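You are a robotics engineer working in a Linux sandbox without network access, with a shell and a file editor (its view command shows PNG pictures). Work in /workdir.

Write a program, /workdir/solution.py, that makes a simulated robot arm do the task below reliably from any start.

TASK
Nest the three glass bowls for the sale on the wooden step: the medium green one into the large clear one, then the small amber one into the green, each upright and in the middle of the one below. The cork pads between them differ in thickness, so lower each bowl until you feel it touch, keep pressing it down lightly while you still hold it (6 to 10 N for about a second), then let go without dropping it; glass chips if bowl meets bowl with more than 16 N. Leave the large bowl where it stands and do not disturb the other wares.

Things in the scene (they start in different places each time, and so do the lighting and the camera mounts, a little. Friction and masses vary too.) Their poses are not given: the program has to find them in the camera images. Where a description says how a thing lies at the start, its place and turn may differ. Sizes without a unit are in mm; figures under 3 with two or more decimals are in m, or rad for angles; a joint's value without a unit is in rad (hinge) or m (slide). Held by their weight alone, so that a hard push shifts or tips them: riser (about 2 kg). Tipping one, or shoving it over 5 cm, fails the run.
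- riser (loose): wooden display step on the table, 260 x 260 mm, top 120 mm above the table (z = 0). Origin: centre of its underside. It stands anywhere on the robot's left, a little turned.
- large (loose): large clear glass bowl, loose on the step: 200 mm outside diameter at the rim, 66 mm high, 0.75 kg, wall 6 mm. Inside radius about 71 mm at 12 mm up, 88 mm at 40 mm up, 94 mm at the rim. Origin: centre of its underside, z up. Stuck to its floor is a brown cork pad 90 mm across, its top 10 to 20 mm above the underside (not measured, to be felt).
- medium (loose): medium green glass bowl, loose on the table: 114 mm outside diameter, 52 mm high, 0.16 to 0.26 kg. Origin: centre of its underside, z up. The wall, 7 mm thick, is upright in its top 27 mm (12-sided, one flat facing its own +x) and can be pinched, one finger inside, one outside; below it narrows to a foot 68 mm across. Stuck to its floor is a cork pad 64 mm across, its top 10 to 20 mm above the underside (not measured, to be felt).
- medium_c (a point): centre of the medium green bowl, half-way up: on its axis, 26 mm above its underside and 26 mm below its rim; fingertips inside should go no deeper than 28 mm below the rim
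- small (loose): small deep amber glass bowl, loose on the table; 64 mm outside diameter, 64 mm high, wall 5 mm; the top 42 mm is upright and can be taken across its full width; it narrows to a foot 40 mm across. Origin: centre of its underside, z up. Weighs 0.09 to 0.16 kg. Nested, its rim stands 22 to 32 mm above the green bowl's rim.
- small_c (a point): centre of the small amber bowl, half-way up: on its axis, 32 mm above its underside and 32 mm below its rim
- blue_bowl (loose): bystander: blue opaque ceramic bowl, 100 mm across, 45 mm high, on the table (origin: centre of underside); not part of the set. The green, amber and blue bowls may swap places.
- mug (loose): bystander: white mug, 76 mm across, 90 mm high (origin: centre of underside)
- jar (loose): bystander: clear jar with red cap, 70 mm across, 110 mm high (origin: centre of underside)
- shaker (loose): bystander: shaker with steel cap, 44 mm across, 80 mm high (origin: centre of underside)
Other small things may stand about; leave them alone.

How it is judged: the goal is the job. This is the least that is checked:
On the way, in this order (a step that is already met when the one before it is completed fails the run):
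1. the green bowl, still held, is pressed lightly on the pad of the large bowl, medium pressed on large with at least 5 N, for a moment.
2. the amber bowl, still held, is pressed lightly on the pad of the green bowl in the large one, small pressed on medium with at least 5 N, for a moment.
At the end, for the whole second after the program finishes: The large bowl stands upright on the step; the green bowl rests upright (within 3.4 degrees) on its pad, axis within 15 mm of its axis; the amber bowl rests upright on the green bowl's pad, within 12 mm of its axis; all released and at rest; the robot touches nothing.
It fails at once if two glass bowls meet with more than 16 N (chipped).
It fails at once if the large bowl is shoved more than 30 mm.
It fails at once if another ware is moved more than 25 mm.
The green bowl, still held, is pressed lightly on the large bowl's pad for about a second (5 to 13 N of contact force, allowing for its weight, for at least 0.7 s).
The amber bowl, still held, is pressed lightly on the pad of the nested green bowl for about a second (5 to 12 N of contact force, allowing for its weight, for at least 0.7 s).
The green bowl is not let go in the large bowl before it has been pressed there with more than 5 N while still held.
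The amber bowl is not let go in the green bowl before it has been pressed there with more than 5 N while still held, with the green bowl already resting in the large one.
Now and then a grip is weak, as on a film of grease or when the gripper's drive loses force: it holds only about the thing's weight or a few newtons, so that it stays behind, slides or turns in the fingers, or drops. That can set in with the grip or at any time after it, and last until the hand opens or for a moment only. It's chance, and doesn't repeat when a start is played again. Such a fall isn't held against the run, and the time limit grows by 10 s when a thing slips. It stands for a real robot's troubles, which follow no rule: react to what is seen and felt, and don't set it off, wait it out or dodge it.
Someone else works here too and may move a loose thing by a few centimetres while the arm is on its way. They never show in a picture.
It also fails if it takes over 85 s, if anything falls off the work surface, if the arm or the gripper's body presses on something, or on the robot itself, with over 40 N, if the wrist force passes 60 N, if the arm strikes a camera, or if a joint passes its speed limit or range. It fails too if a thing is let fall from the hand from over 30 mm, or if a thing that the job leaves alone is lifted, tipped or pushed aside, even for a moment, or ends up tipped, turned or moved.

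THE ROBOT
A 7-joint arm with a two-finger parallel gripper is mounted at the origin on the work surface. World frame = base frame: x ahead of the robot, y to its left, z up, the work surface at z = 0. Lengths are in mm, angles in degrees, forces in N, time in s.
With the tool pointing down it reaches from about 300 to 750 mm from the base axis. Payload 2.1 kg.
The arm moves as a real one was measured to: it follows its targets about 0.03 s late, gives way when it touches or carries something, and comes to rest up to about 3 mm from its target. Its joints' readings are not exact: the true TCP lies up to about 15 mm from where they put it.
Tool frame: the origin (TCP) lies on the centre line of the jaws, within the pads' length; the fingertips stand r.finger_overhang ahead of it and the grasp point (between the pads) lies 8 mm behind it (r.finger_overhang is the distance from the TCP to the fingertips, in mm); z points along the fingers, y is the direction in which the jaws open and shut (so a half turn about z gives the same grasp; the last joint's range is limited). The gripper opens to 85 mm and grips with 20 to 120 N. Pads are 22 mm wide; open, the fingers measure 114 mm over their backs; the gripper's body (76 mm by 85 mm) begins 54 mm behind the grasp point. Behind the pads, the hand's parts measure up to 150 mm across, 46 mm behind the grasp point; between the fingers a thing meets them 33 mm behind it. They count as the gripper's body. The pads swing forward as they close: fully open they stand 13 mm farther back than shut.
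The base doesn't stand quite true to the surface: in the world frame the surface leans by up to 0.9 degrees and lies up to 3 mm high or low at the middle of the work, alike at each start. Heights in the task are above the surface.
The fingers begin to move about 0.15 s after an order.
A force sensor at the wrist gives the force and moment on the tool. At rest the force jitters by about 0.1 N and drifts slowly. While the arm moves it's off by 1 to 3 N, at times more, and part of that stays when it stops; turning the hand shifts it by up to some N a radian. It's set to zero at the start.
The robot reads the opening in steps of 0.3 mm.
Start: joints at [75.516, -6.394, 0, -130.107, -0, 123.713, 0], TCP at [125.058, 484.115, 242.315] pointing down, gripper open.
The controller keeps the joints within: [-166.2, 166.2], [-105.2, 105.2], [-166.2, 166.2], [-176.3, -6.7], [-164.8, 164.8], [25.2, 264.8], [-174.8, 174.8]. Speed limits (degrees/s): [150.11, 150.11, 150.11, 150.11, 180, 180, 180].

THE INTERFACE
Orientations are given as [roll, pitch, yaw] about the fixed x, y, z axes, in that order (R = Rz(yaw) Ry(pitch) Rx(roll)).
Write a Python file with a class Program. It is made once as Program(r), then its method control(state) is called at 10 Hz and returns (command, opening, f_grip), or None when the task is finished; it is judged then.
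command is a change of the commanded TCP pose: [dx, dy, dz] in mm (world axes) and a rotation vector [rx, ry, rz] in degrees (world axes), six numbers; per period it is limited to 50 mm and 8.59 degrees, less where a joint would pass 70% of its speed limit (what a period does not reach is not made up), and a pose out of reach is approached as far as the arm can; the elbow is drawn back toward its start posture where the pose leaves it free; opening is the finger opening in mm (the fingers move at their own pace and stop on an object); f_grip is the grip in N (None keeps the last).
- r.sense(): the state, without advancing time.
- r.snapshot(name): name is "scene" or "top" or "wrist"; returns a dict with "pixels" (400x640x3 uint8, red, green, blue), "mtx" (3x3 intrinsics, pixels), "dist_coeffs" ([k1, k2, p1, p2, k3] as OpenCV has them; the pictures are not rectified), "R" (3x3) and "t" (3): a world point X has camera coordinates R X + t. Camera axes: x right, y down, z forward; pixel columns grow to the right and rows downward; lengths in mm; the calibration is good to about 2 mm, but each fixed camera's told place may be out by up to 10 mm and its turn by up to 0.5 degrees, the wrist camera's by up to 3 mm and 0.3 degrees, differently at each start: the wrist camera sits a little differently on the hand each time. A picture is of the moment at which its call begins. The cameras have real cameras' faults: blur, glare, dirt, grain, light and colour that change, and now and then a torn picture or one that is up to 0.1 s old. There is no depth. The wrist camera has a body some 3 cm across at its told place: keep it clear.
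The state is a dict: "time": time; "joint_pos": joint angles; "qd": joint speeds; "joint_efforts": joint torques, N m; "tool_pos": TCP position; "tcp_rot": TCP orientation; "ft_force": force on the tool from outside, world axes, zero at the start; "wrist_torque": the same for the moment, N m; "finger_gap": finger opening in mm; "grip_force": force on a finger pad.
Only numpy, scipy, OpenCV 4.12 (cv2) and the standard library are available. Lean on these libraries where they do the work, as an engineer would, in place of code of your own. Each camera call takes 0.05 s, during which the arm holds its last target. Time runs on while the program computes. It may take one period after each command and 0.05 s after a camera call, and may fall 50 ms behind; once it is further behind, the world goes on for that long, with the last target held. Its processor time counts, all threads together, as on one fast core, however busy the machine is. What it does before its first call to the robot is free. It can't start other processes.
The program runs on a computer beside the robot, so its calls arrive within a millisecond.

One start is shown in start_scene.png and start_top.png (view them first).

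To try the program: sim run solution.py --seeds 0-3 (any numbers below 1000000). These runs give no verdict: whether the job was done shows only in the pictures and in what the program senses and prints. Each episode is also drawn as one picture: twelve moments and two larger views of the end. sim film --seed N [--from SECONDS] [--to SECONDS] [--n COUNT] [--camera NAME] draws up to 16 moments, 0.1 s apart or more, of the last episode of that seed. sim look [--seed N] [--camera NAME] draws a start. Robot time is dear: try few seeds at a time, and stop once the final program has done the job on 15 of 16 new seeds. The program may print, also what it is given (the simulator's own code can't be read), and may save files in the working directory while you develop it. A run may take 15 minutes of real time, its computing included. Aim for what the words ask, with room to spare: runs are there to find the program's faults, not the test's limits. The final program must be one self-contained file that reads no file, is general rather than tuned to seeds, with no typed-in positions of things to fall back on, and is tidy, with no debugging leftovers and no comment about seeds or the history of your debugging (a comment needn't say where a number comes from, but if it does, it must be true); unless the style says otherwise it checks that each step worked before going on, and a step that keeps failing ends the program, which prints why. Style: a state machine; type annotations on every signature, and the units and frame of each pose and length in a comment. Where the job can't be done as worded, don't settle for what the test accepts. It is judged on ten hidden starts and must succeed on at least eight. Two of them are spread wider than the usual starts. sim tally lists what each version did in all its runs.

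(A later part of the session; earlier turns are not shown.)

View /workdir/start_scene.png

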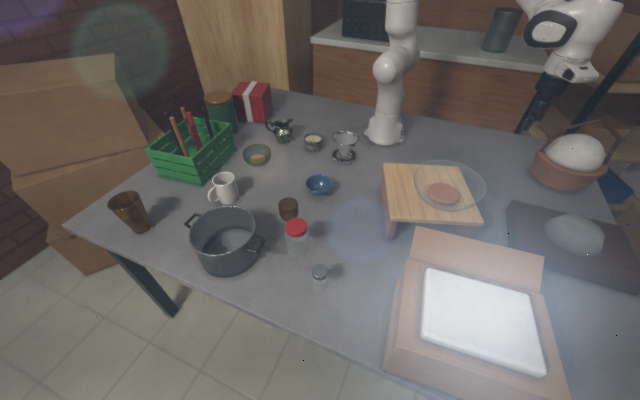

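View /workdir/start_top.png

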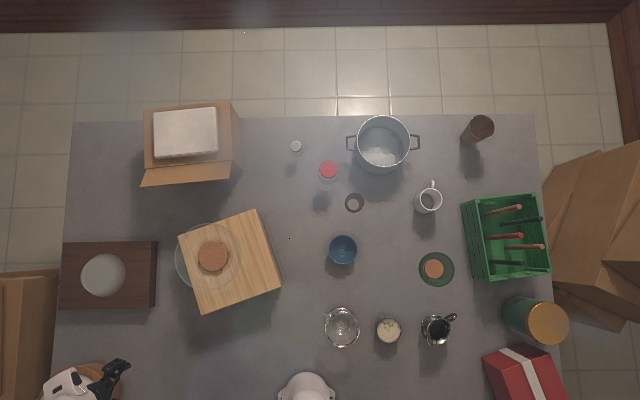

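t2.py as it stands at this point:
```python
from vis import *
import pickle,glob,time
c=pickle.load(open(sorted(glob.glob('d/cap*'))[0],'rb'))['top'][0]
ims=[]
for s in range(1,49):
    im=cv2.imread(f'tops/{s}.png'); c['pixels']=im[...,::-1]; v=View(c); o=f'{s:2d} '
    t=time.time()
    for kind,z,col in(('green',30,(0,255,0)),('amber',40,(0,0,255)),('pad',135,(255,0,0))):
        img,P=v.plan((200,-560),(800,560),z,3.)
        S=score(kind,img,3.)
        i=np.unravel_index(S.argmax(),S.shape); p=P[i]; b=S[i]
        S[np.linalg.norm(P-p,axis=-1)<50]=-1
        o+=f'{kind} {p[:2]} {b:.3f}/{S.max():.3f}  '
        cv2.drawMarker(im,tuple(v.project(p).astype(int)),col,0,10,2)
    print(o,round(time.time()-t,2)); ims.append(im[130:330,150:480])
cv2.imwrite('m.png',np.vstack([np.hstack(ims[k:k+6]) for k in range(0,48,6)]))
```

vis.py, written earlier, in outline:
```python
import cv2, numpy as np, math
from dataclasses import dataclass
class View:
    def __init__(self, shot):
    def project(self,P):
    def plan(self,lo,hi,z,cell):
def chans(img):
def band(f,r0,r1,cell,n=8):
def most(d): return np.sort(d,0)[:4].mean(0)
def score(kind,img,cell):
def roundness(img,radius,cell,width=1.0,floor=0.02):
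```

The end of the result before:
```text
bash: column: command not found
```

```bash
cd /workdir; python3 t2.py | awk '{print $1,$(NF-3),$(NF-2),$(NF-1)}' | paste - - - -
```

```text
1 [500. 205.] 0.702/0.341	2 [539. 175.] 0.556/0.395	3 [554. 202.] 0.693/0.464	4 [440. 175.] 0.678/0.412
5 [470. 241.] 0.646/0.395	6 [419. 196.] 0.635/0.348	7 [470. 244.] 0.695/0.472	8 [446. 235.] 0.724/0.471
9 [521. 178.] 0.644/0.394	10 [473. 256.] 0.730/0.439	11 [434. 106.] 0.742/0.352	12 [446. 280.] 0.741/0.439
13 [527. 127.] 0.676/0.402	14 [518. 253.] 0.709/0.370	15 [413. 310.] 0.693/0.384	16 [467. 205.] 0.548/0.323
17 [527. 136.] 0.710/0.408	18 [413. 136.] 0.671/0.351	19 [491. 160.] 0.688/0.373	20 [542. 94.] 0.715/0.344
21 [488. 154.] 0.696/0.399	22 [563. 181.] 0.740/0.413	23 [398. 226.] 0.729/0.376	24 [389. 271.] 0.715/0.415
25 [482. 79.] 0.730/0.386	26 [464. 157.] 0.679/0.388	27 [497. 289.] 0.757/0.398	28 [434. 208.] 0.700/0.378
29 [341. 214.] 0.730/0.470	30 [488. 145.] 0.654/0.418	31 [467. 331.] 0.694/0.309	32 [488. 190.] 0.555/0.330
33 [404. 187.] 0.631/0.381	34 [467. 166.] 0.698/0.394	35 [383. 283.] 0.748/0.384	36 [506. 205.] 0.663/0.389
37 [395. 184.] 0.766/0.459	38 [461. 166.] 0.741/0.378	39 [506. 271.] 0.744/0.419	40 [461. 250.] 0.658/0.383
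41 [470. 178.] 0.691/0.340	42 [416. 274.] 0.713/0.417	43 [473. 172.] 0.770/0.399	44 [470. 277.] 0.765/0.383
45 [509. 241.] 0.753/0.420	46 [512. 142.] 0.644/0.338	47 [488. 202.] 0.728/0.532	48 [431. 244.] 0.720/0.464
```

```bash
cd /workdir; cat > ex_head.py <<'E'
import pickle,time
from scipy.spatial.transform import Rotation as Rot
def down(yaw): return Rot.from_euler('xyz',[180,0,yaw],degrees=True)
class Program:
    def __init__(s,r):
        s.r=r; s.g=None; s.log=[]; s.shots=[]; s.open=85; s.f=60
    def control(s,st):
        s.st=st
        if s.g is None:
            s.p=st['tool_pos'].copy(); s.R=Rot.from_euler('xyz',st['tcp_rot'],degrees=True); s.g=s.run()
        try: p,R=next(s.g)
        except StopIteration:
            pickle.dump((s.log,s.shots),open('/workdir/d/ex_%d.pkl'%time.time_ns(),'wb')); return None
        c=np.r_[p-s.p,(R*s.R.inv()).as_rotvec(degrees=True)]; s.p=np.array(p,float); s.R=R
        s.log.append(dict(st,cmd=s.p.copy(),open=s.open))
        return c,s.open,s.f
    def move(s,p,yaw,v=350):
        p=np.array(p,float);p0=s.p.copy();R0=s.R;d=(down(yaw)*R0.inv()).as_rotvec()
        n=int(max(np.linalg.norm(p-p0)/v*15.7,np.degrees(np.linalg.norm(d))/80*15.7,4))+1
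        for i in range(1,n+1):
            u=.5-.5*np.cos(np.pi*i/n); yield p0+u*(p-p0),Rot.from_rotvec(u*d)*R0
    def wait(s,n):
        for i in range(n): yield s.p,s.R
    def shot(s,tag,cam='wrist'):
        c=s.r.snapshot(cam); s.shots.append((tag,c,s.r.sense())); return View(c)
    def find(s,v,kind,z,lo=(200,-560),hi=(800,560)):
        img,P=v.plan(lo,hi,z,3.);S=score(kind,img,3.)
        return P[np.unravel_index(S.argmax(),S.shape)]
E
cat > ex1_body.py <<'E'
    def run(s):
        v=s.shot('top','top'); s.shot('scene','scene')
        g,a,l=s.find(v,'green',30),s.find(v,'amber',40),s.find(v,'pad',135)
        print(g,a,l)
        yield from s.move([s.p[0]+60,s.p[1],290],60)
        for tag,o,zs in(('pad',l,(290,)),('amber',a,(250,150)),('green',g,(150,))):
            for z in zs:
                yield from s.move([o[0]-45,o[1],z],0); yield from s.wait(3); s.shot(tag)
E
cat vis.py ex_head.py ex1_body.py > ex1.py; sim run ex1.py --seeds 9-11; cat > show.py <<'E'
import pickle,glob,cv2,numpy as np,sys
n=int(sys.argv[1]); w=int(sys.argv[2]); ims=[]
for f in sorted(glob.glob('d/ex_*'))[-n:]:
    for tag,c,st in pickle.load(open(f,'rb'))[1]:
        if tag in('top','scene'): continue
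        im=c['pixels'][...,::-1].copy(); cv2.putText(im,tag,(5,20),0,.6,(255,255,255),1); ims.append(im)
while len(ims)%w: ims.append(ims[0]*0)
cv2.imwrite('m.png',np.vstack([np.hstack(ims[k:k+w]) for k in range(0,len(ims),w)]))
E
python3 show.py 3 3
```

View /workdir/m.png

```text
seed 9: ran (8.97 s, 0.27 s of it while the program computed)
  peaks (forces smoothed over 0.04 s; joint_speed as a share of its limit): {'wrist_N': 3.59, 'joint_speed': 0.36}; upsets: ['medium was moved 22 mm at 6.7 s']
  printed:
    [ 428. -293.   30.] [ 638. -227.   40.] [542. 199. 135.]
seed 10: ran (9.46 s, 0.26 s of it while the program computed)
  peaks (forces smoothed over 0.04 s; joint_speed as a share of its limit): {'wrist_N': 3.3, 'joint_speed': 0.3}
  printed:
    [ 530. -146.   30.] [ 428. -338.   40.] [491. 304. 135.]
seed 11: ran (9.27 s, 0.28 s of it while the program computed)
  peaks (forces smoothed over 0.04 s; joint_speed as a share of its limit): {'wrist_N': 3.54, 'joint_speed': 0.29}
  printed:
    [ 335. -404.   30.] [ 614. -101.   40.] [401. 133. 135.]
seed 9 drawn, picture: /workdir/pics/film_5_9.png
seed 10 drawn, picture: /workdir/pics/film_5_10.png
seed 11 drawn, picture: /workdir/pics/film_5_11.png
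3 run
```

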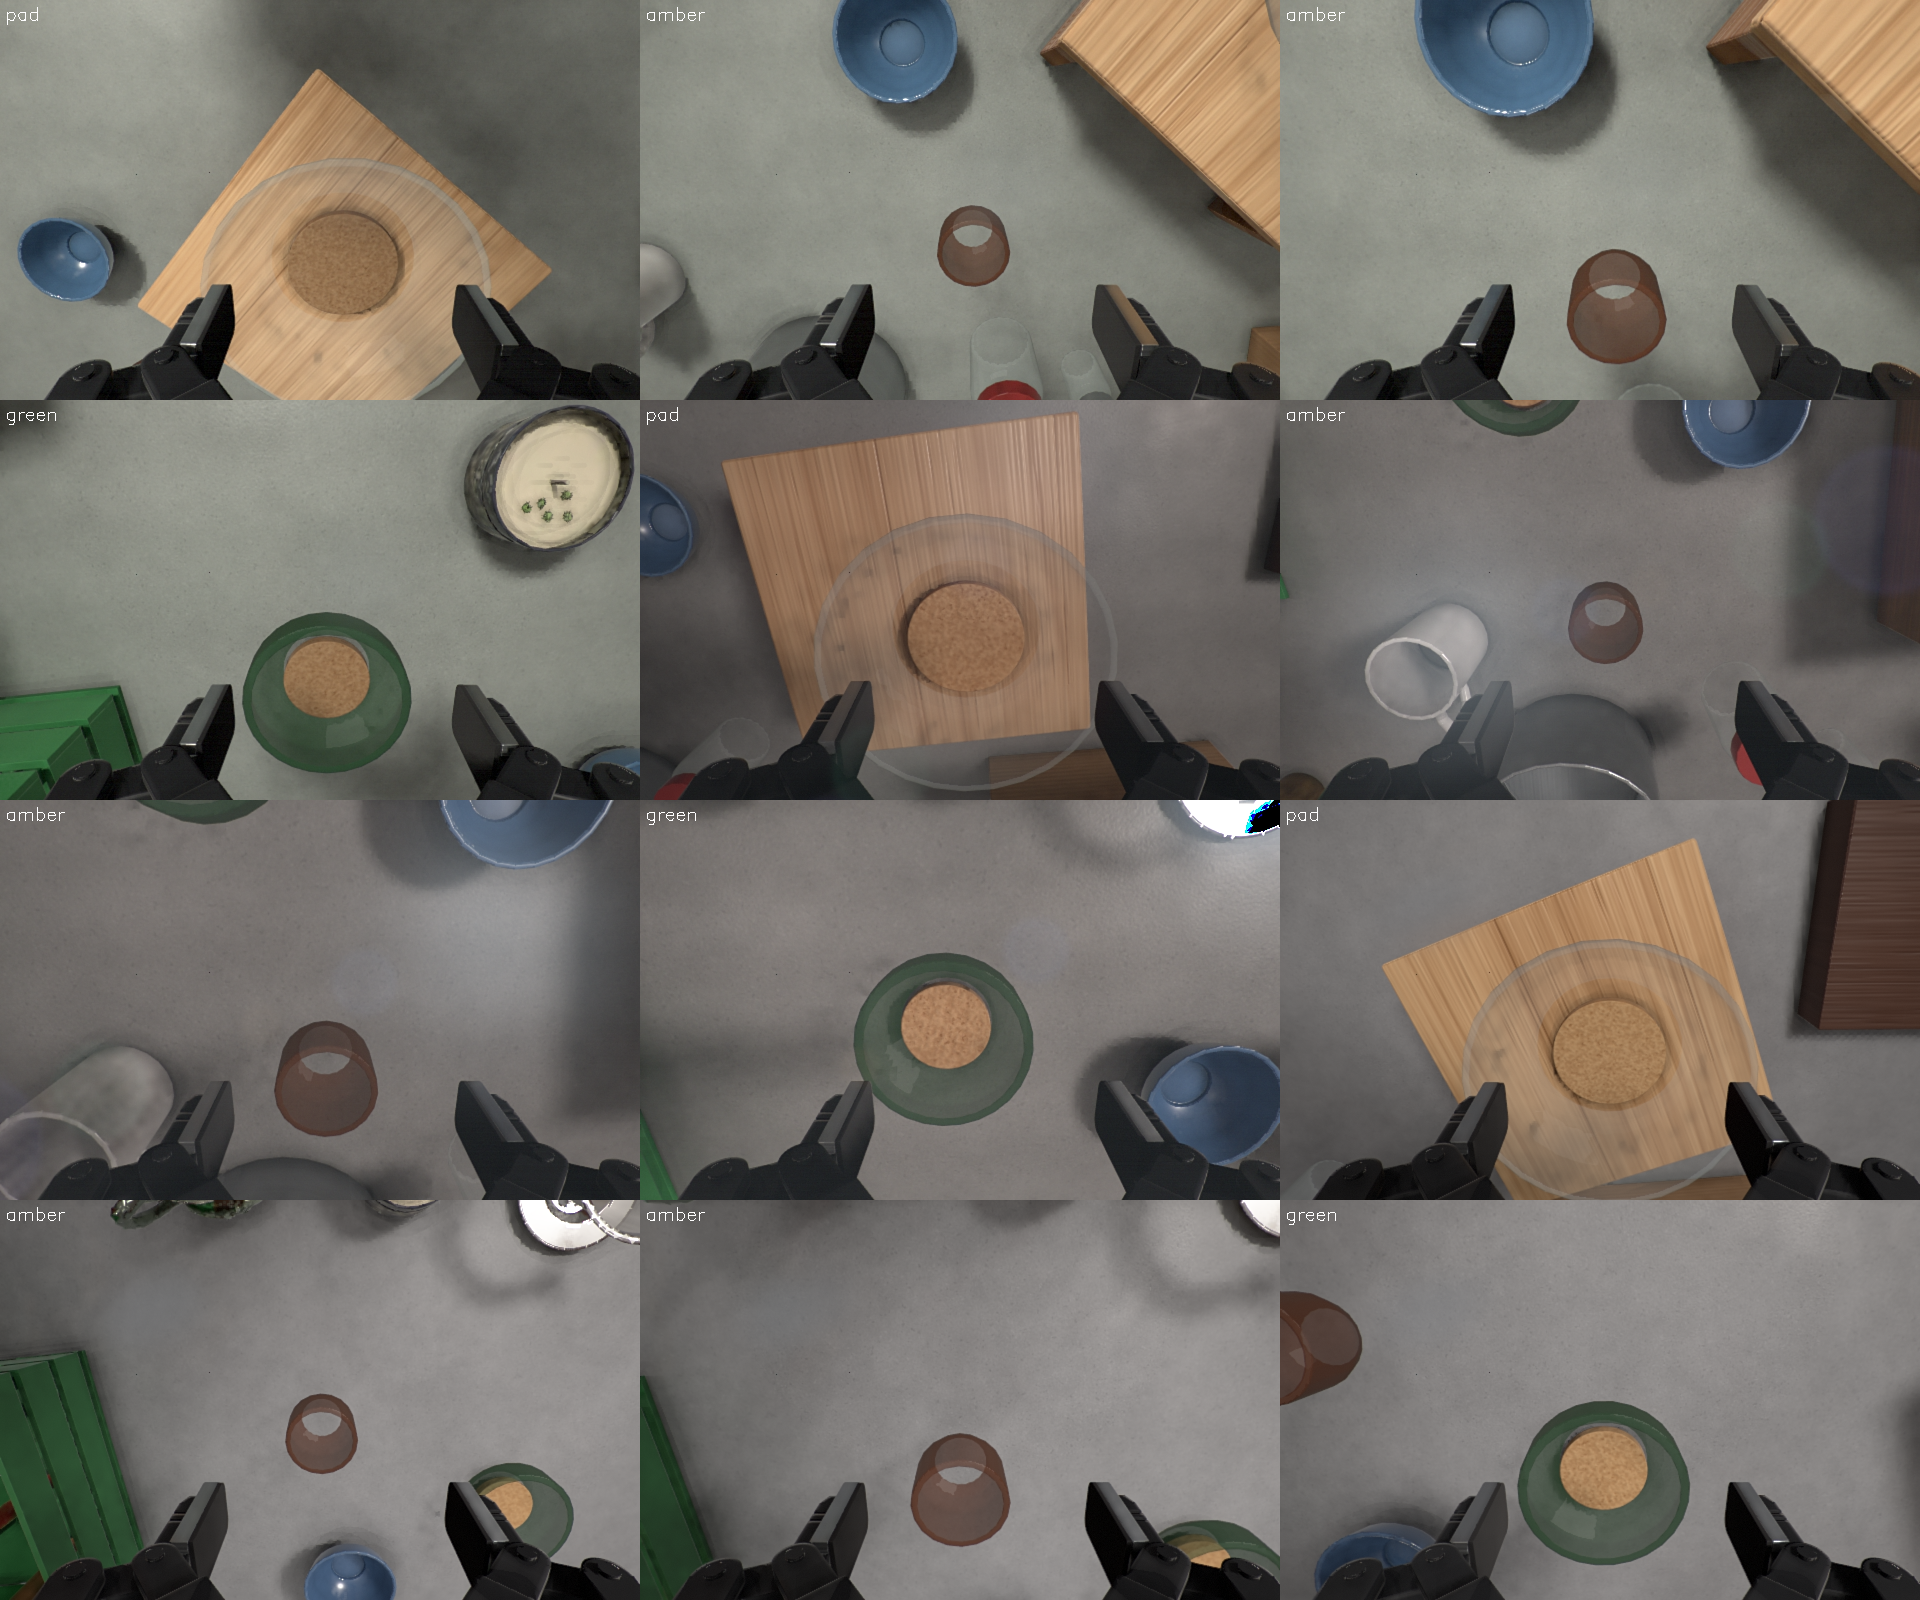

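```bash
cd /workdir; cat > t3.py <<'E'
import pickle,glob,cv2,numpy as np
np.set_printoptions(precision=2,suppress=True,linewidth=200)
fs=sorted(glob.glob('d/ex_*'))
L,S=pickle.load(open(fs[1],'rb'))
for l in L[::2]: print('%.2f'%l['time'],l['cmd'],l['tool_pos']-l['cmd'],l['tcp_rot'],l['ft_force'],l['wrist_torque'])
a=S[5][1]['pixels'][130:340,195:405]; b=S[4][1]['pixels'][175:385,220:430]
cv2.imwrite('m.png',cv2.resize(np.hstack([a,b])[...,::-1],None,fx=4,fy=4,interpolation=cv2.INTER_CUBIC))
E
python3 t3.py
```

View /workdir/m.png

```text
0.00 [130.72 483.28 246.28] [-5.73  0.   -4.62] [180.     0.07  75.5 ] [0. 0. 0.] [ 0.    0.01 -0.  ]
0.57 [164.26 483.28 273.3 ] [-25.07   1.43 -22.19] [-179.92   -0.31   70.81] [-1.43 -0.68 -1.3 ] [ 0.03  0.12 -0.  ]
0.77 [184.99 483.28 290.  ] [-6.22 -0.17 -5.92] [-179.72   -0.37   62.03] [ 0.39 -0.2   0.92] [-0.   -0.12 -0.  ]
0.97 [193.44 475.58 290.  ] [-6.74  6.6   1.48] [-179.85   -0.01   59.67] [-0.13  0.04  0.1 ] [0.04 0.03 0.  ]
1.17 [217.88 453.31 290.  ] [-17.49  18.15  -0.96] [-179.98    0.17   56.69] [-0.1   0.04 -0.85] [0.08 0.04 0.01]
1.37 [255.67 418.88 290.  ] [-24.17  23.63   0.52] [-179.91    0.17   50.8 ] [-0.04  0.12 -0.53] [0.04 0.02 0.  ]
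1.57 [302.7  376.03 290.  ] [-29.17  28.38  -0.04] [-179.92    0.16   42.65] [-0.69 -0.86 -0.73] [ 0.07 -0.01  0.01]
1.77 [353.88 329.4  290.  ] [-30.99  29.24   0.2 ] [-179.89    0.11   33.14] [-0.24 -1.26 -0.36] [ 0.06 -0.    0.01]
1.97 [403.66 284.04 290.  ] [-31.01  26.33   0.1 ] [-179.78   -0.02   23.29] [-0.14 -0.91 -0.47] [ 0.04 -0.02  0.01]
2.17 [446.65 244.87 290.  ] [-25.78  21.85  -0.15] [-179.89   -0.14   14.21] [-0.54  0.05 -0.58] [ 0.04 -0.05  0.03]
2.37 [478.2  216.13 290.  ] [-17.71  14.88  -0.58] [180.    -0.3    6.82] [ 0.06 -1.07  0.28] [ 0.04 -0.07  0.02]
2.57 [494.87 200.94 290.  ] [-8.2   6.42 -0.52] [179.97  -0.25   1.94] [-0.65 -0.99 -0.04] [ 0.02 -0.07  0.02]
2.77 [497. 199. 290.] [ 0.54 -1.08 -0.52] [179.95  -0.19   0.02] [-0.71 -1.2  -0.55] [-0.   -0.09  0.03]
2.97 [497. 199. 290.] [-0.02  0.51 -0.26] [179.92  -0.19   0.07] [-1.14 -0.31 -0.18] [ 0.08 -0.04  0.02]
3.22 [499.35 188.58 289.02] [-1.79  9.23  0.85] [179.9   -0.19  -0.12] [-1.1  -0.18 -0.41] [ 0.08 -0.04  0.02]
3.42 [506.17 158.32 286.18] [-4.2  22.44  1.54] [179.79   0.07  -0.18] [-1.1   0.16 -0.43] [ 0.09 -0.05  0.02]
3.62 [516.79 111.2  281.76] [-6.61 32.23  3.02] [179.94   0.11  -0.25] [-1.18 -0.08  0.17] [ 0.11 -0.04  0.01]
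3.82 [530.17  51.82 276.18] [-9.06 38.53  4.05] [179.98   0.04  -0.29] [-0.96 -0.27 -0.49] [ 0.09 -0.05  0.02]
4.02 [545. -14. 270.] [-11.21  40.4    4.08] [179.76  -0.08  -0.26] [-1.01  0.11 -0.58] [ 0.06 -0.05  0.02]
4.22 [559.83 -79.82 263.82] [-11.1   39.75   3.7 ] [179.72  -0.1   -0.28] [-0.41 -0.4   0.19] [ 0.07 -0.06  0.02]
4.42 [ 573.21 -139.2   258.24] [-10.1   34.86   3.15] [179.69  -0.18  -0.27] [-0.82  0.36  0.03] [ 0.04 -0.04  0.02]
4.62 [ 583.83 -186.32  253.82] [-7.86 26.65  1.65] [179.63  -0.23  -0.24] [-1.12 -0.88 -0.23] [ 0.03 -0.05  0.03]
4.82 [ 590.65 -216.58  250.98] [-5.3  15.3   0.93] [179.64  -0.18  -0.21] [-0.63 -1.34 -0.21] [ 0.   -0.05  0.03]
5.02 [ 593. -227.  250.] [-1.83  3.07 -0.35] [179.69  -0.12  -0.16] [-0.81 -1.34 -0.61] [-0.01 -0.06  0.02]
5.22 [ 593. -227.  250.] [ 0.34  0.19 -0.56] [179.99  -0.19  -0.07] [-1.02 -0.75 -0.08] [ 0.04 -0.05  0.02]
5.42 [ 593.   -227.    240.45] [0.58 0.61 8.29] [179.99  -0.1    0.01] [-0.74 -0.78 -0.29] [ 0.03 -0.05  0.03]
5.67 [ 593.   -227.    184.55] [-1.37  1.35 45.47] [-179.85    0.17    0.  ] [-1.36 -1.1   3.04] [ 0.03 -0.06  0.02]
5.87 [ 593. -227.  150.] [-1.36  0.42  9.97] [179.73   0.44  -0.09] [-0.34 -0.28 -2.61] [ 0.05 -0.05  0.03]
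6.07 [ 593. -227.  150.] [ 1.13  0.12 -3.62] [179.81  -0.17  -0.13] [-0.44 -1.23 -0.79] [ 0.02 -0.07  0.03]
6.27 [ 587.86 -228.62  150.  ] [4.94 2.22 1.27] [-179.95   -0.1     0.01] [-0.81 -0.96 -0.3 ] [ 0.04 -0.05  0.02]
6.52 [ 549.72 -240.6   150.  ] [31.79  9.59 -1.35] [179.98   0.23  -0.18] [ 1.87  0.46 -0.77] [ 0.08 -0.2   0.02]
6.72 [ 488. -260.  150.] [42.85 11.38  0.28] [-179.87    0.27   -0.27] [-0.35 -1.2   0.16] [ 0.01 -0.1   0.02]
6.92 [ 426.28 -279.4   150.  ] [38.58 10.54  0.19] [-179.84    0.23   -0.29] [-0.67 -0.76  0.01] [ 0.03 -0.05  0.02]
7.12 [ 388.14 -291.38  150.  ] [19.58  5.25  0.37] [-179.85    0.07   -0.28] [-1.66 -1.47 -0.9 ] [-0.01  0.02  0.03]
7.32 [ 383. -293.  150.] [-0.98 -0.01  0.35] [-179.91   -0.06   -0.21] [-2.06 -1.36 -0.24] [-0.01  0.05  0.03]
7.52 [ 383. -293.  150.] [0.11 1.92 0.31] [-179.97   -0.08    0.07] [-0.83 -0.67 -0.33] [ 0.06 -0.07  0.03]
```

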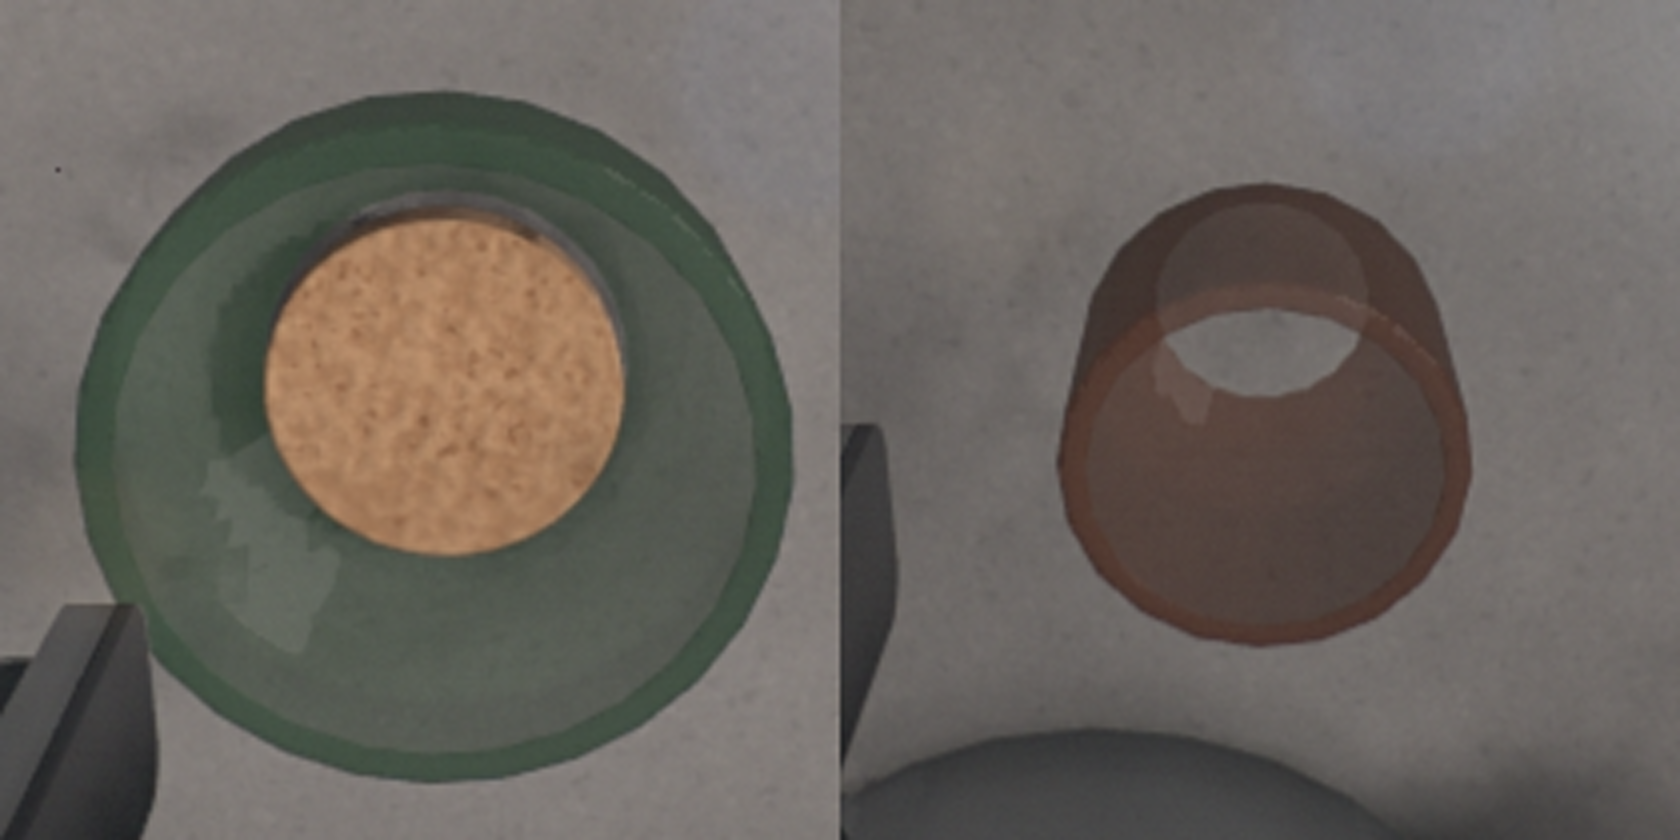

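```bash
cd /workdir; cat > t4.py <<'E'
import pickle,glob
from vis import *
np.set_printoptions(precision=2,suppress=True,linewidth=200)
rows=[];pl=[]
for f in sorted(glob.glob('d/ex_*')):
    L,S=pickle.load(open(f,'rb'))
    for i,kind,z,R in((5,'green',52,57),(4,'amber',64,32)):
        v=View(S[i][1]); p=S[i][2]['tool_pos'][:2]+[45,0]
        img,P=v.plan(p-100,p+100,z,1.)
        s=roundness(img,R-0.5,1.)+roundness(img,R-6,1.); c=P[np.unravel_index(s.argmax(),s.shape)]
        a=np.radians(np.arange(0,360,.25)); r=np.arange(R-12,R+6,.125)
        Q=c+np.stack([np.outer(r,np.cos(a)),np.outer(r,np.sin(a)),np.zeros((len(r),len(a)))],-1)
        rows.append(cv2.remap(v.pixels,v.project(Q).astype('f4'),None,cv2.INTER_CUBIC)); print(c,s.max())
im=np.vstack(rows)[...,::-1]
cv2.imwrite('m.png',cv2.convertScaleAbs(im,alpha=2.2,beta=-80))
E
python3 t4.py
```

View /workdir/m.png

```text
[ 360.48 -409.47   52.  ] 1.3314674
[648.48 -99.29  64.  ] 1.1377745
[ 412.42 -313.01   52.  ] 1.1147959
[ 649.49 -233.18   64.  ] 0.99560595
[ 549.24 -153.94   52.  ] 1.3588696
[ 447.92 -348.03   64.  ] 1.1931244
```

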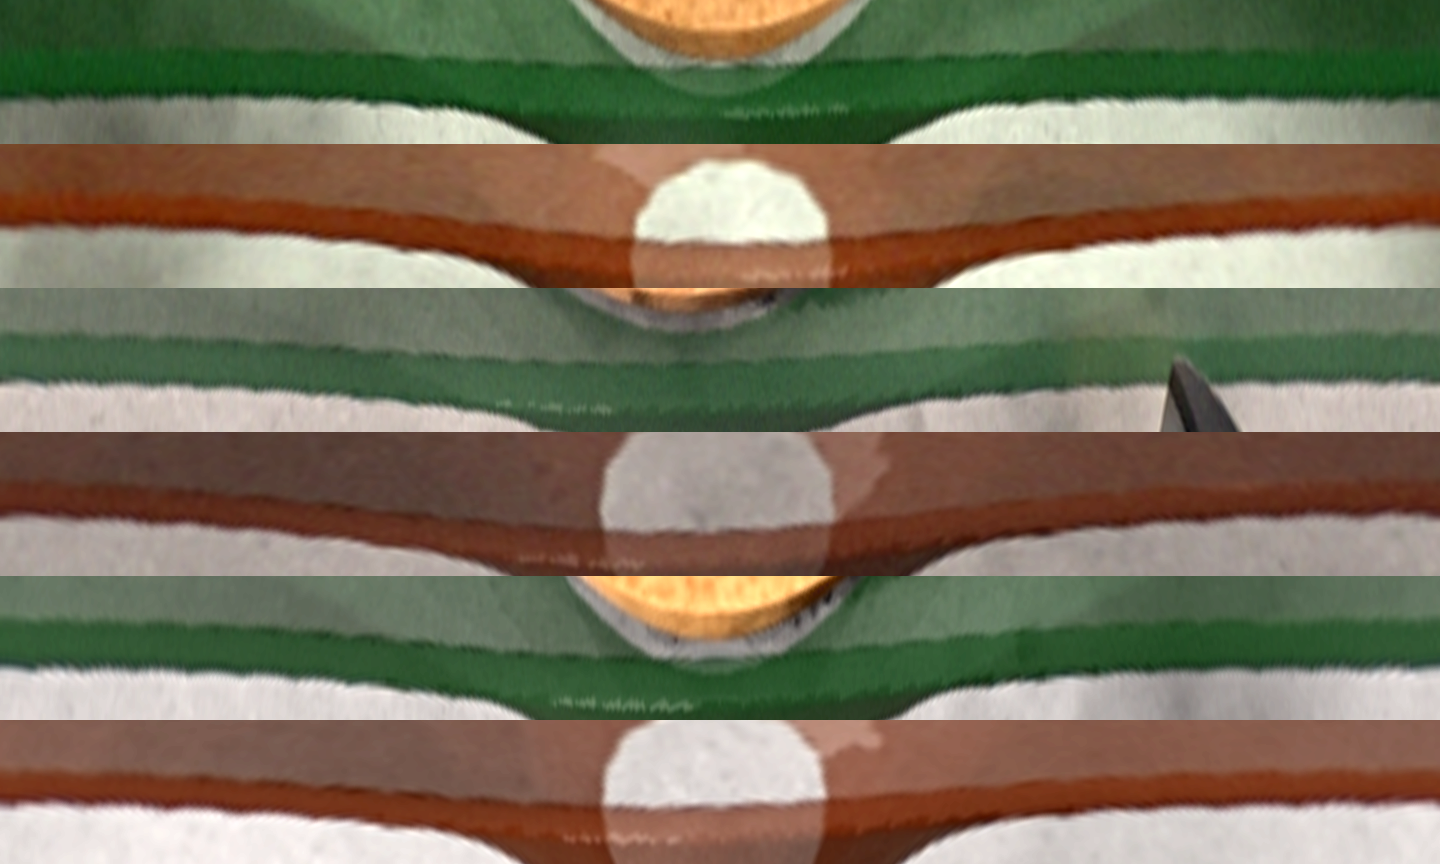

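```bash
cd /workdir; cat >> vis.py <<'E'
from scipy.optimize import least_squares
from scipy.ndimage import gaussian_filter1d
MODELS={'green':(((57,-1),(51,1)),(-.6,.8,-.4)),'amber':(((32,-1),(27.5,1)),(.8,-.6,-.4)),'pad':(((45,-1),),(.8,0,-.3))}
def fit(v,kind,c,tilt=False,reach=(4,2,1.5)):
    edges,w=MODELS[kind]
    f=cv2.GaussianBlur(np.log(v.pixels.astype('f4')+12)@np.float32(w),(0,0),.8)
    a=np.linspace(0,2*np.pi,90,endpoint=False); u=np.stack([np.cos(a),np.sin(a),0*a],-1)
    x=np.r_[c,0,0].astype(float)
    for span in reach:
        n=np.array([x[3],x[4],1.]); uu=u-np.outer(u@n,[0,0,1]); uu/=np.linalg.norm(uu,axis=1)[:,None]
        rays=[];rad=[];wt=[]
        d=np.arange(-span-1,span+1.01,.2)
        for R,sg in edges:
            P=x[:3]+uu[:,None]*(R+d)[None,:,None]
            uv=v.project(P).astype('f4')
            g=sg*gaussian_filter1d(cv2.remap(f,uv,None,cv2.INTER_LINEAR),2,axis=1,order=1)*5
            k=g[:,5:-5].argmax(1)+5; i=np.arange(len(a)); s=g[i,k]
            ok=(k>5)&(k<len(d)-6)&(s>0.008)&(uv[...,0].min(1)>1)&(uv[...,0].max(1)<638)&(uv[...,1].min(1)>1)&(uv[...,1].max(1)<398)
            rays.append((P[i,k]-v.eye)[ok]); rad.append(np.full(ok.sum(),R))
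        rays=np.vstack(rays);rad=np.concatenate(rad)
        def res(y):
            n=np.array([y[3],y[4],1.]) if tilt else np.array([0,0,1.])
            Q=v.eye+rays*(((y[:3]-v.eye)@n)/(rays@n))[:,None]
            return np.linalg.norm(Q-y[:3],axis=1)-rad
        y=least_squares(res,x if tilt else x[:3],loss='cauchy',f_scale=.3,x_scale=[1,1,1,.02,.02][:5 if tilt else 3],max_nfev=20).x
        x[:len(y)]=y
    r=res(y)
    return x,(abs(r)<.6).sum()/len(a)/len(edges),[np.median(r[rad==R]) for R,_ in edges]
def locate(v,kind,c,half=70,tilt=False):
    img,P=v.plan(c[:2]-half-60,c[:2]+half+60,c[2],1.5)
    s=sum(roundness(img,R,1.5) for R,_ in MODELS[kind][0]); c=P[np.unravel_index(s.argmax(),s.shape)]
    return fit(v,kind,c,tilt)
E
cat > t5.py <<'E'
import pickle,glob,time
from vis import *
np.set_printoptions(precision=2,suppress=True,linewidth=200)
for f in sorted(glob.glob('d/ex_*')):
    L,S=pickle.load(open(f,'rb'))
    for i,kind,z in((2,'pad',135),(3,'amber',64),(4,'amber',64),(5,'green',52)):
        v=View(S[i][1]); p=S[i][2]['tool_pos'][:2]+[45,0]; t=time.time()
        x,q,m=locate(v,kind,np.r_[p,z]); print(kind,x,q,np.array(m),time.time()-t, fit(v,kind,x[:3],True)[0])
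E
python3 t5.py
cat > ex2_body.py <<'E'
    def run(s):
        v=s.shot('top','top'); s.shot('scene','scene')
        g,a,l=s.find(v,'green',52),s.find(v,'amber',50),s.find(v,'pad',135)
        yield from s.move([s.p[0]+60,s.p[1],290],60)
        yield from s.move([g[0],g[1],260],0)
        yield from s.move([g[0],g[1],170],0); yield from s.wait(4)
        x,q,m=locate(s.shot('g1'),'green',g); print(x,q,m)
        s.open=40
        yield from s.move([x[0],x[1]-53.5,x[2]+50],0); yield from s.wait(4)
        x,q,m=fit(s.shot('g2'),'green',x[:3]); print(x,q,m)
        yield from s.move([x[0],x[1]-53.5,x[2]-10],0,100); yield from s.wait(4)
        print(fit(s.shot('g3'),'green',x[:3],True))
        s.open=0; yield from s.wait(10)
        print(fit(s.shot('g4'),'green',x[:3],True))
        off=x[:3]-s.st['tool_pos']
        yield from s.move([s.p[0],s.p[1],290],0); yield from s.wait(4)
        h=fit(s.shot('g5'),'green',s.st['tool_pos']+off,True); off=h[0][:3]-s.st['tool_pos']; print(h,off)
        yield from s.move([l[0]+70,l[1]-53,290],0); yield from s.wait(4)
        v=s.shot('pad');x,q,m=locate(v,'pad',l,50); print(x,q,m)
        t=x[:3]+[0,0,52]-off
        yield from s.move([t[0],t[1],290],0);s.shot('over')
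        yield from s.move(t+[0,0,15],0,150); yield from s.wait(6)
        f0=s.st['ft_force'][2]
        for i in range(60):
            if s.st['ft_force'][2]-f0>7.5: break
            yield s.p-[0,0,.7],s.R
        print('touch',s.st['tool_pos'],t)
        yield from s.wait(12); s.shot('press')
        s.open=25; yield from s.wait(8)
        yield from s.move([s.p[0],s.p[1],290],0,200); yield from s.wait(4)
        print(locate(s.shot('after'),'green',x[:3]+[0,0,52]))
        s.open=85
        yield from s.move([a[0],a[1],290],0)
        yield from s.move([a[0],a[1],170],0); yield from s.wait(4)
        y,q,m=locate(s.shot('a1'),'amber',np.r_[a[:2],64]); print(y,q,m)
        yield from s.move([y[0],y[1],y[2]+40],0); yield from s.wait(4)
        y,q,m=fit(s.shot('a2'),'amber',y[:3]); print(y,q,m)
        yield from s.move([y[0],y[1],y[2]-14],0,100); yield from s.wait(4)
        s.open=0; yield from s.wait(10); s.shot('a3')
        off=y[:3]-s.st['tool_pos']
        yield from s.move([s.p[0],s.p[1],300],0); yield from s.wait(4)
        h=fit(s.shot('a5'),'amber',s.st['tool_pos']+off,True); print(off,h,h[0][:3]-s.st['tool_pos'])
        yield from s.move([x[0]+60,x[1],300],0); yield from s.wait(4)
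        x,q,m=locate(s.shot('tg'),'green',x[:3]+[0,0,52]); print(x,q,m)
        t=x[:3]+[0,0,32]-off
        yield from s.move([t[0],t[1],300],0);s.shot('over')
        yield from s.move(t+[0,0,10],0,150); yield from s.wait(6)
        f0=s.st['ft_force'][2]
        for i in range(60):
            if s.st['ft_force'][2]-f0>7.5: break
            yield s.p-[0,0,.7],s.R
        print('touch',s.st['tool_pos'],t)
        yield from s.wait(12); s.shot('press')
        s.open=80; yield from s.wait(8)
        yield from s.move([s.p[0],s.p[1],320],0,200); yield from s.wait(4);s.shot('end')
E
cat vis.py ex_head.py ex2_body.py > ex2.py; sim run ex2.py --seeds 8;python3 show.py 1 4
```

View /workdir/m.png

```text
pad [422.41 139.08 140.01   0.     0.  ] 0.5888888888888889 [-0.06] 0.043379783630371094 [425.79 140.29 132.12  -0.04  -0.03]
amber [ 639.83 -100.35   70.97    0.      0.  ] 0.7055555555555556 [-0.12  0.08] 0.04083752632141113 [ 640.67 -100.34   69.08   -0.02    0.01]
amber [638.64 -99.77  72.9    0.     0.  ] 0.7 [-0.1  0.1] 0.04281902313232422 [640.32 -99.73  70.37  -0.03   0.01]
green [ 357.56 -409.33   55.12    0.      0.  ] 0.75 [-0.1   0.14] 0.04941701889038086 [ 357.63 -409.12   54.16   -0.02    0.01]
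pad [538.52 192.57 146.51   0.     0.  ] 1.0 [0.] 0.03179788589477539 [538.66 192.56 146.05  -0.01  -0.  ]
amber [ 640.16 -233.24   72.56    0.      0.  ] 0.8611111111111112 [-0.11  0.11] 0.04107093811035156 [ 640.88 -233.2    70.71   -0.03    0.02]
amber [ 639.83 -232.27   74.2     0.      0.  ] 0.8 [-0.1   0.09] 0.043617963790893555 [ 640.71 -232.28   72.62   -0.03    0.01]
green [ 408.02 -312.02   57.3     0.      0.  ] 0.8611111111111112 [0.07 0.08] 0.04568171501159668 [ 408.24 -311.91   56.18   -0.02    0.01]
pad [503.01 300.52 140.35   0.     0.  ] 0.9777777777777777 [0.06] 0.030965566635131836 [503.75 300.68 138.21  -0.03   0.02]
amber [ 442.76 -348.56   67.09    0.      0.  ] 0.7388888888888889 [-0.29  0.11] 0.03807663917541504 [ 443.75 -348.57   64.72   -0.03    0.01]
amber [ 442.39 -347.31   68.6     0.      0.  ] 0.7777777777777778 [-0.27  0.11] 0.03703498840332031 [ 443.52 -347.32   66.71   -0.02    0.01]
green [ 544.07 -153.36   56.78    0.      0.  ] 0.7444444444444445 [-0.11  0.13] 0.04210805892944336 [ 543.94 -153.19   55.66   -0.03    0.01]
seed 8: ran (40.75 s, 0.2 s of it while the program computed)
  peaks (forces smoothed over 0.04 s; joint_speed as a share of its limit): {'wrist_N': 12.35, 'joint_speed': 0.29}; upsets: ['medium was moved 16 mm at 3.8 s']
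  printed:
    [ 5.25246118e+02 -3.98902538e-02  5.77090002e+01  0.00000000e+00
      0.00000000e+00] 0.8333333333333334 [np.float64(-0.09196025412943243), np.float64(0.10669668175703251)]
    [ 5.24459043e+02 -1.60659947e-01  5.76805428e+01  0.00000000e+00
      0.00000000e+00] 0.6888888888888889 [np.float64(-0.0746002941657089), np.float64(0.09624803681328942)]
    (array([ 5.23761800e+02,  1.96876570e-01,  5.79587313e+01, -2.97332809e-02,
            4.80688834e-03]), np.float64(0.55), [np.float64(0.09868162193835417), np.float64(-0.07818862707765106)])
    (array([ 5.24453158e+02, -4.34563834e-01,  5.80109228e+01, -3.53855671e-02,
            4.70645807e-03]), np.float64(0.5222222222222223), [np.float64(-0.07101348880923553), np.float64(-0.04591541922586373)])
    (array([ 5.23978050e+02, -1.64083682e-01,  2.99530520e+02, -3.69718262e-02,
            4.74069374e-03]), np.float64(0.5055555555555555), [np.float64(-0.05463777745084286), np.float64(0.005148706640202505)]) [ 0.17468808 52.72668458 10.77342292]
    [448.22821909 260.22116693 137.96241896   0.           0.        ] 0.8 [np.float64(0.08165612475659145)]
    touch [447.29261892 207.4335591  178.55658323] [448.05353101 207.49448234 179.18899604]
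    (array([448.84437861, 259.41234017, 189.28743908,   0.        ,
             0.        ]), np.float64(0.7777777777777778), [np.float64(-0.11415917595514102), np.float64(0.08125135160160468)])
    [ 425.02680749 -335.81457972   69.29467571    0.            0.        ] 0.7944444444444444 [np.float64(-0.1151673933284485), np.float64(0.11712741985815)]
    [ 424.58135391 -335.40193986   70.24483863    0.            0.        ] 0.8444444444444444 [np.float64(-0.2651161750515918), np.float64(0.08863057700636823)]
    [ 0.02393527 -0.92735178 13.71074771] (array([ 4.24547442e+02, -3.34802815e+02,  3.13056579e+02, -1.77917402e-02,
            1.11288186e-02]), np.float64(0.8666666666666667), [np.float64(-0.09984678881597908), np.float64(0.10324814593938392)]) [ 0.10206885 -0.5889357  13.66782463]
    [448.78066113 258.51826552 187.29567699   0.           0.        ] 0.9777777777777777 [np.float64(-0.09322516780433432), np.float64(0.10038138129478469)]
    touch [448.23240685 259.72130479 200.1093108 ] [448.75672586 259.44561731 205.58492928]
seed 8 drawn, picture: /workdir/pics/film_6_8.png
1 run
```

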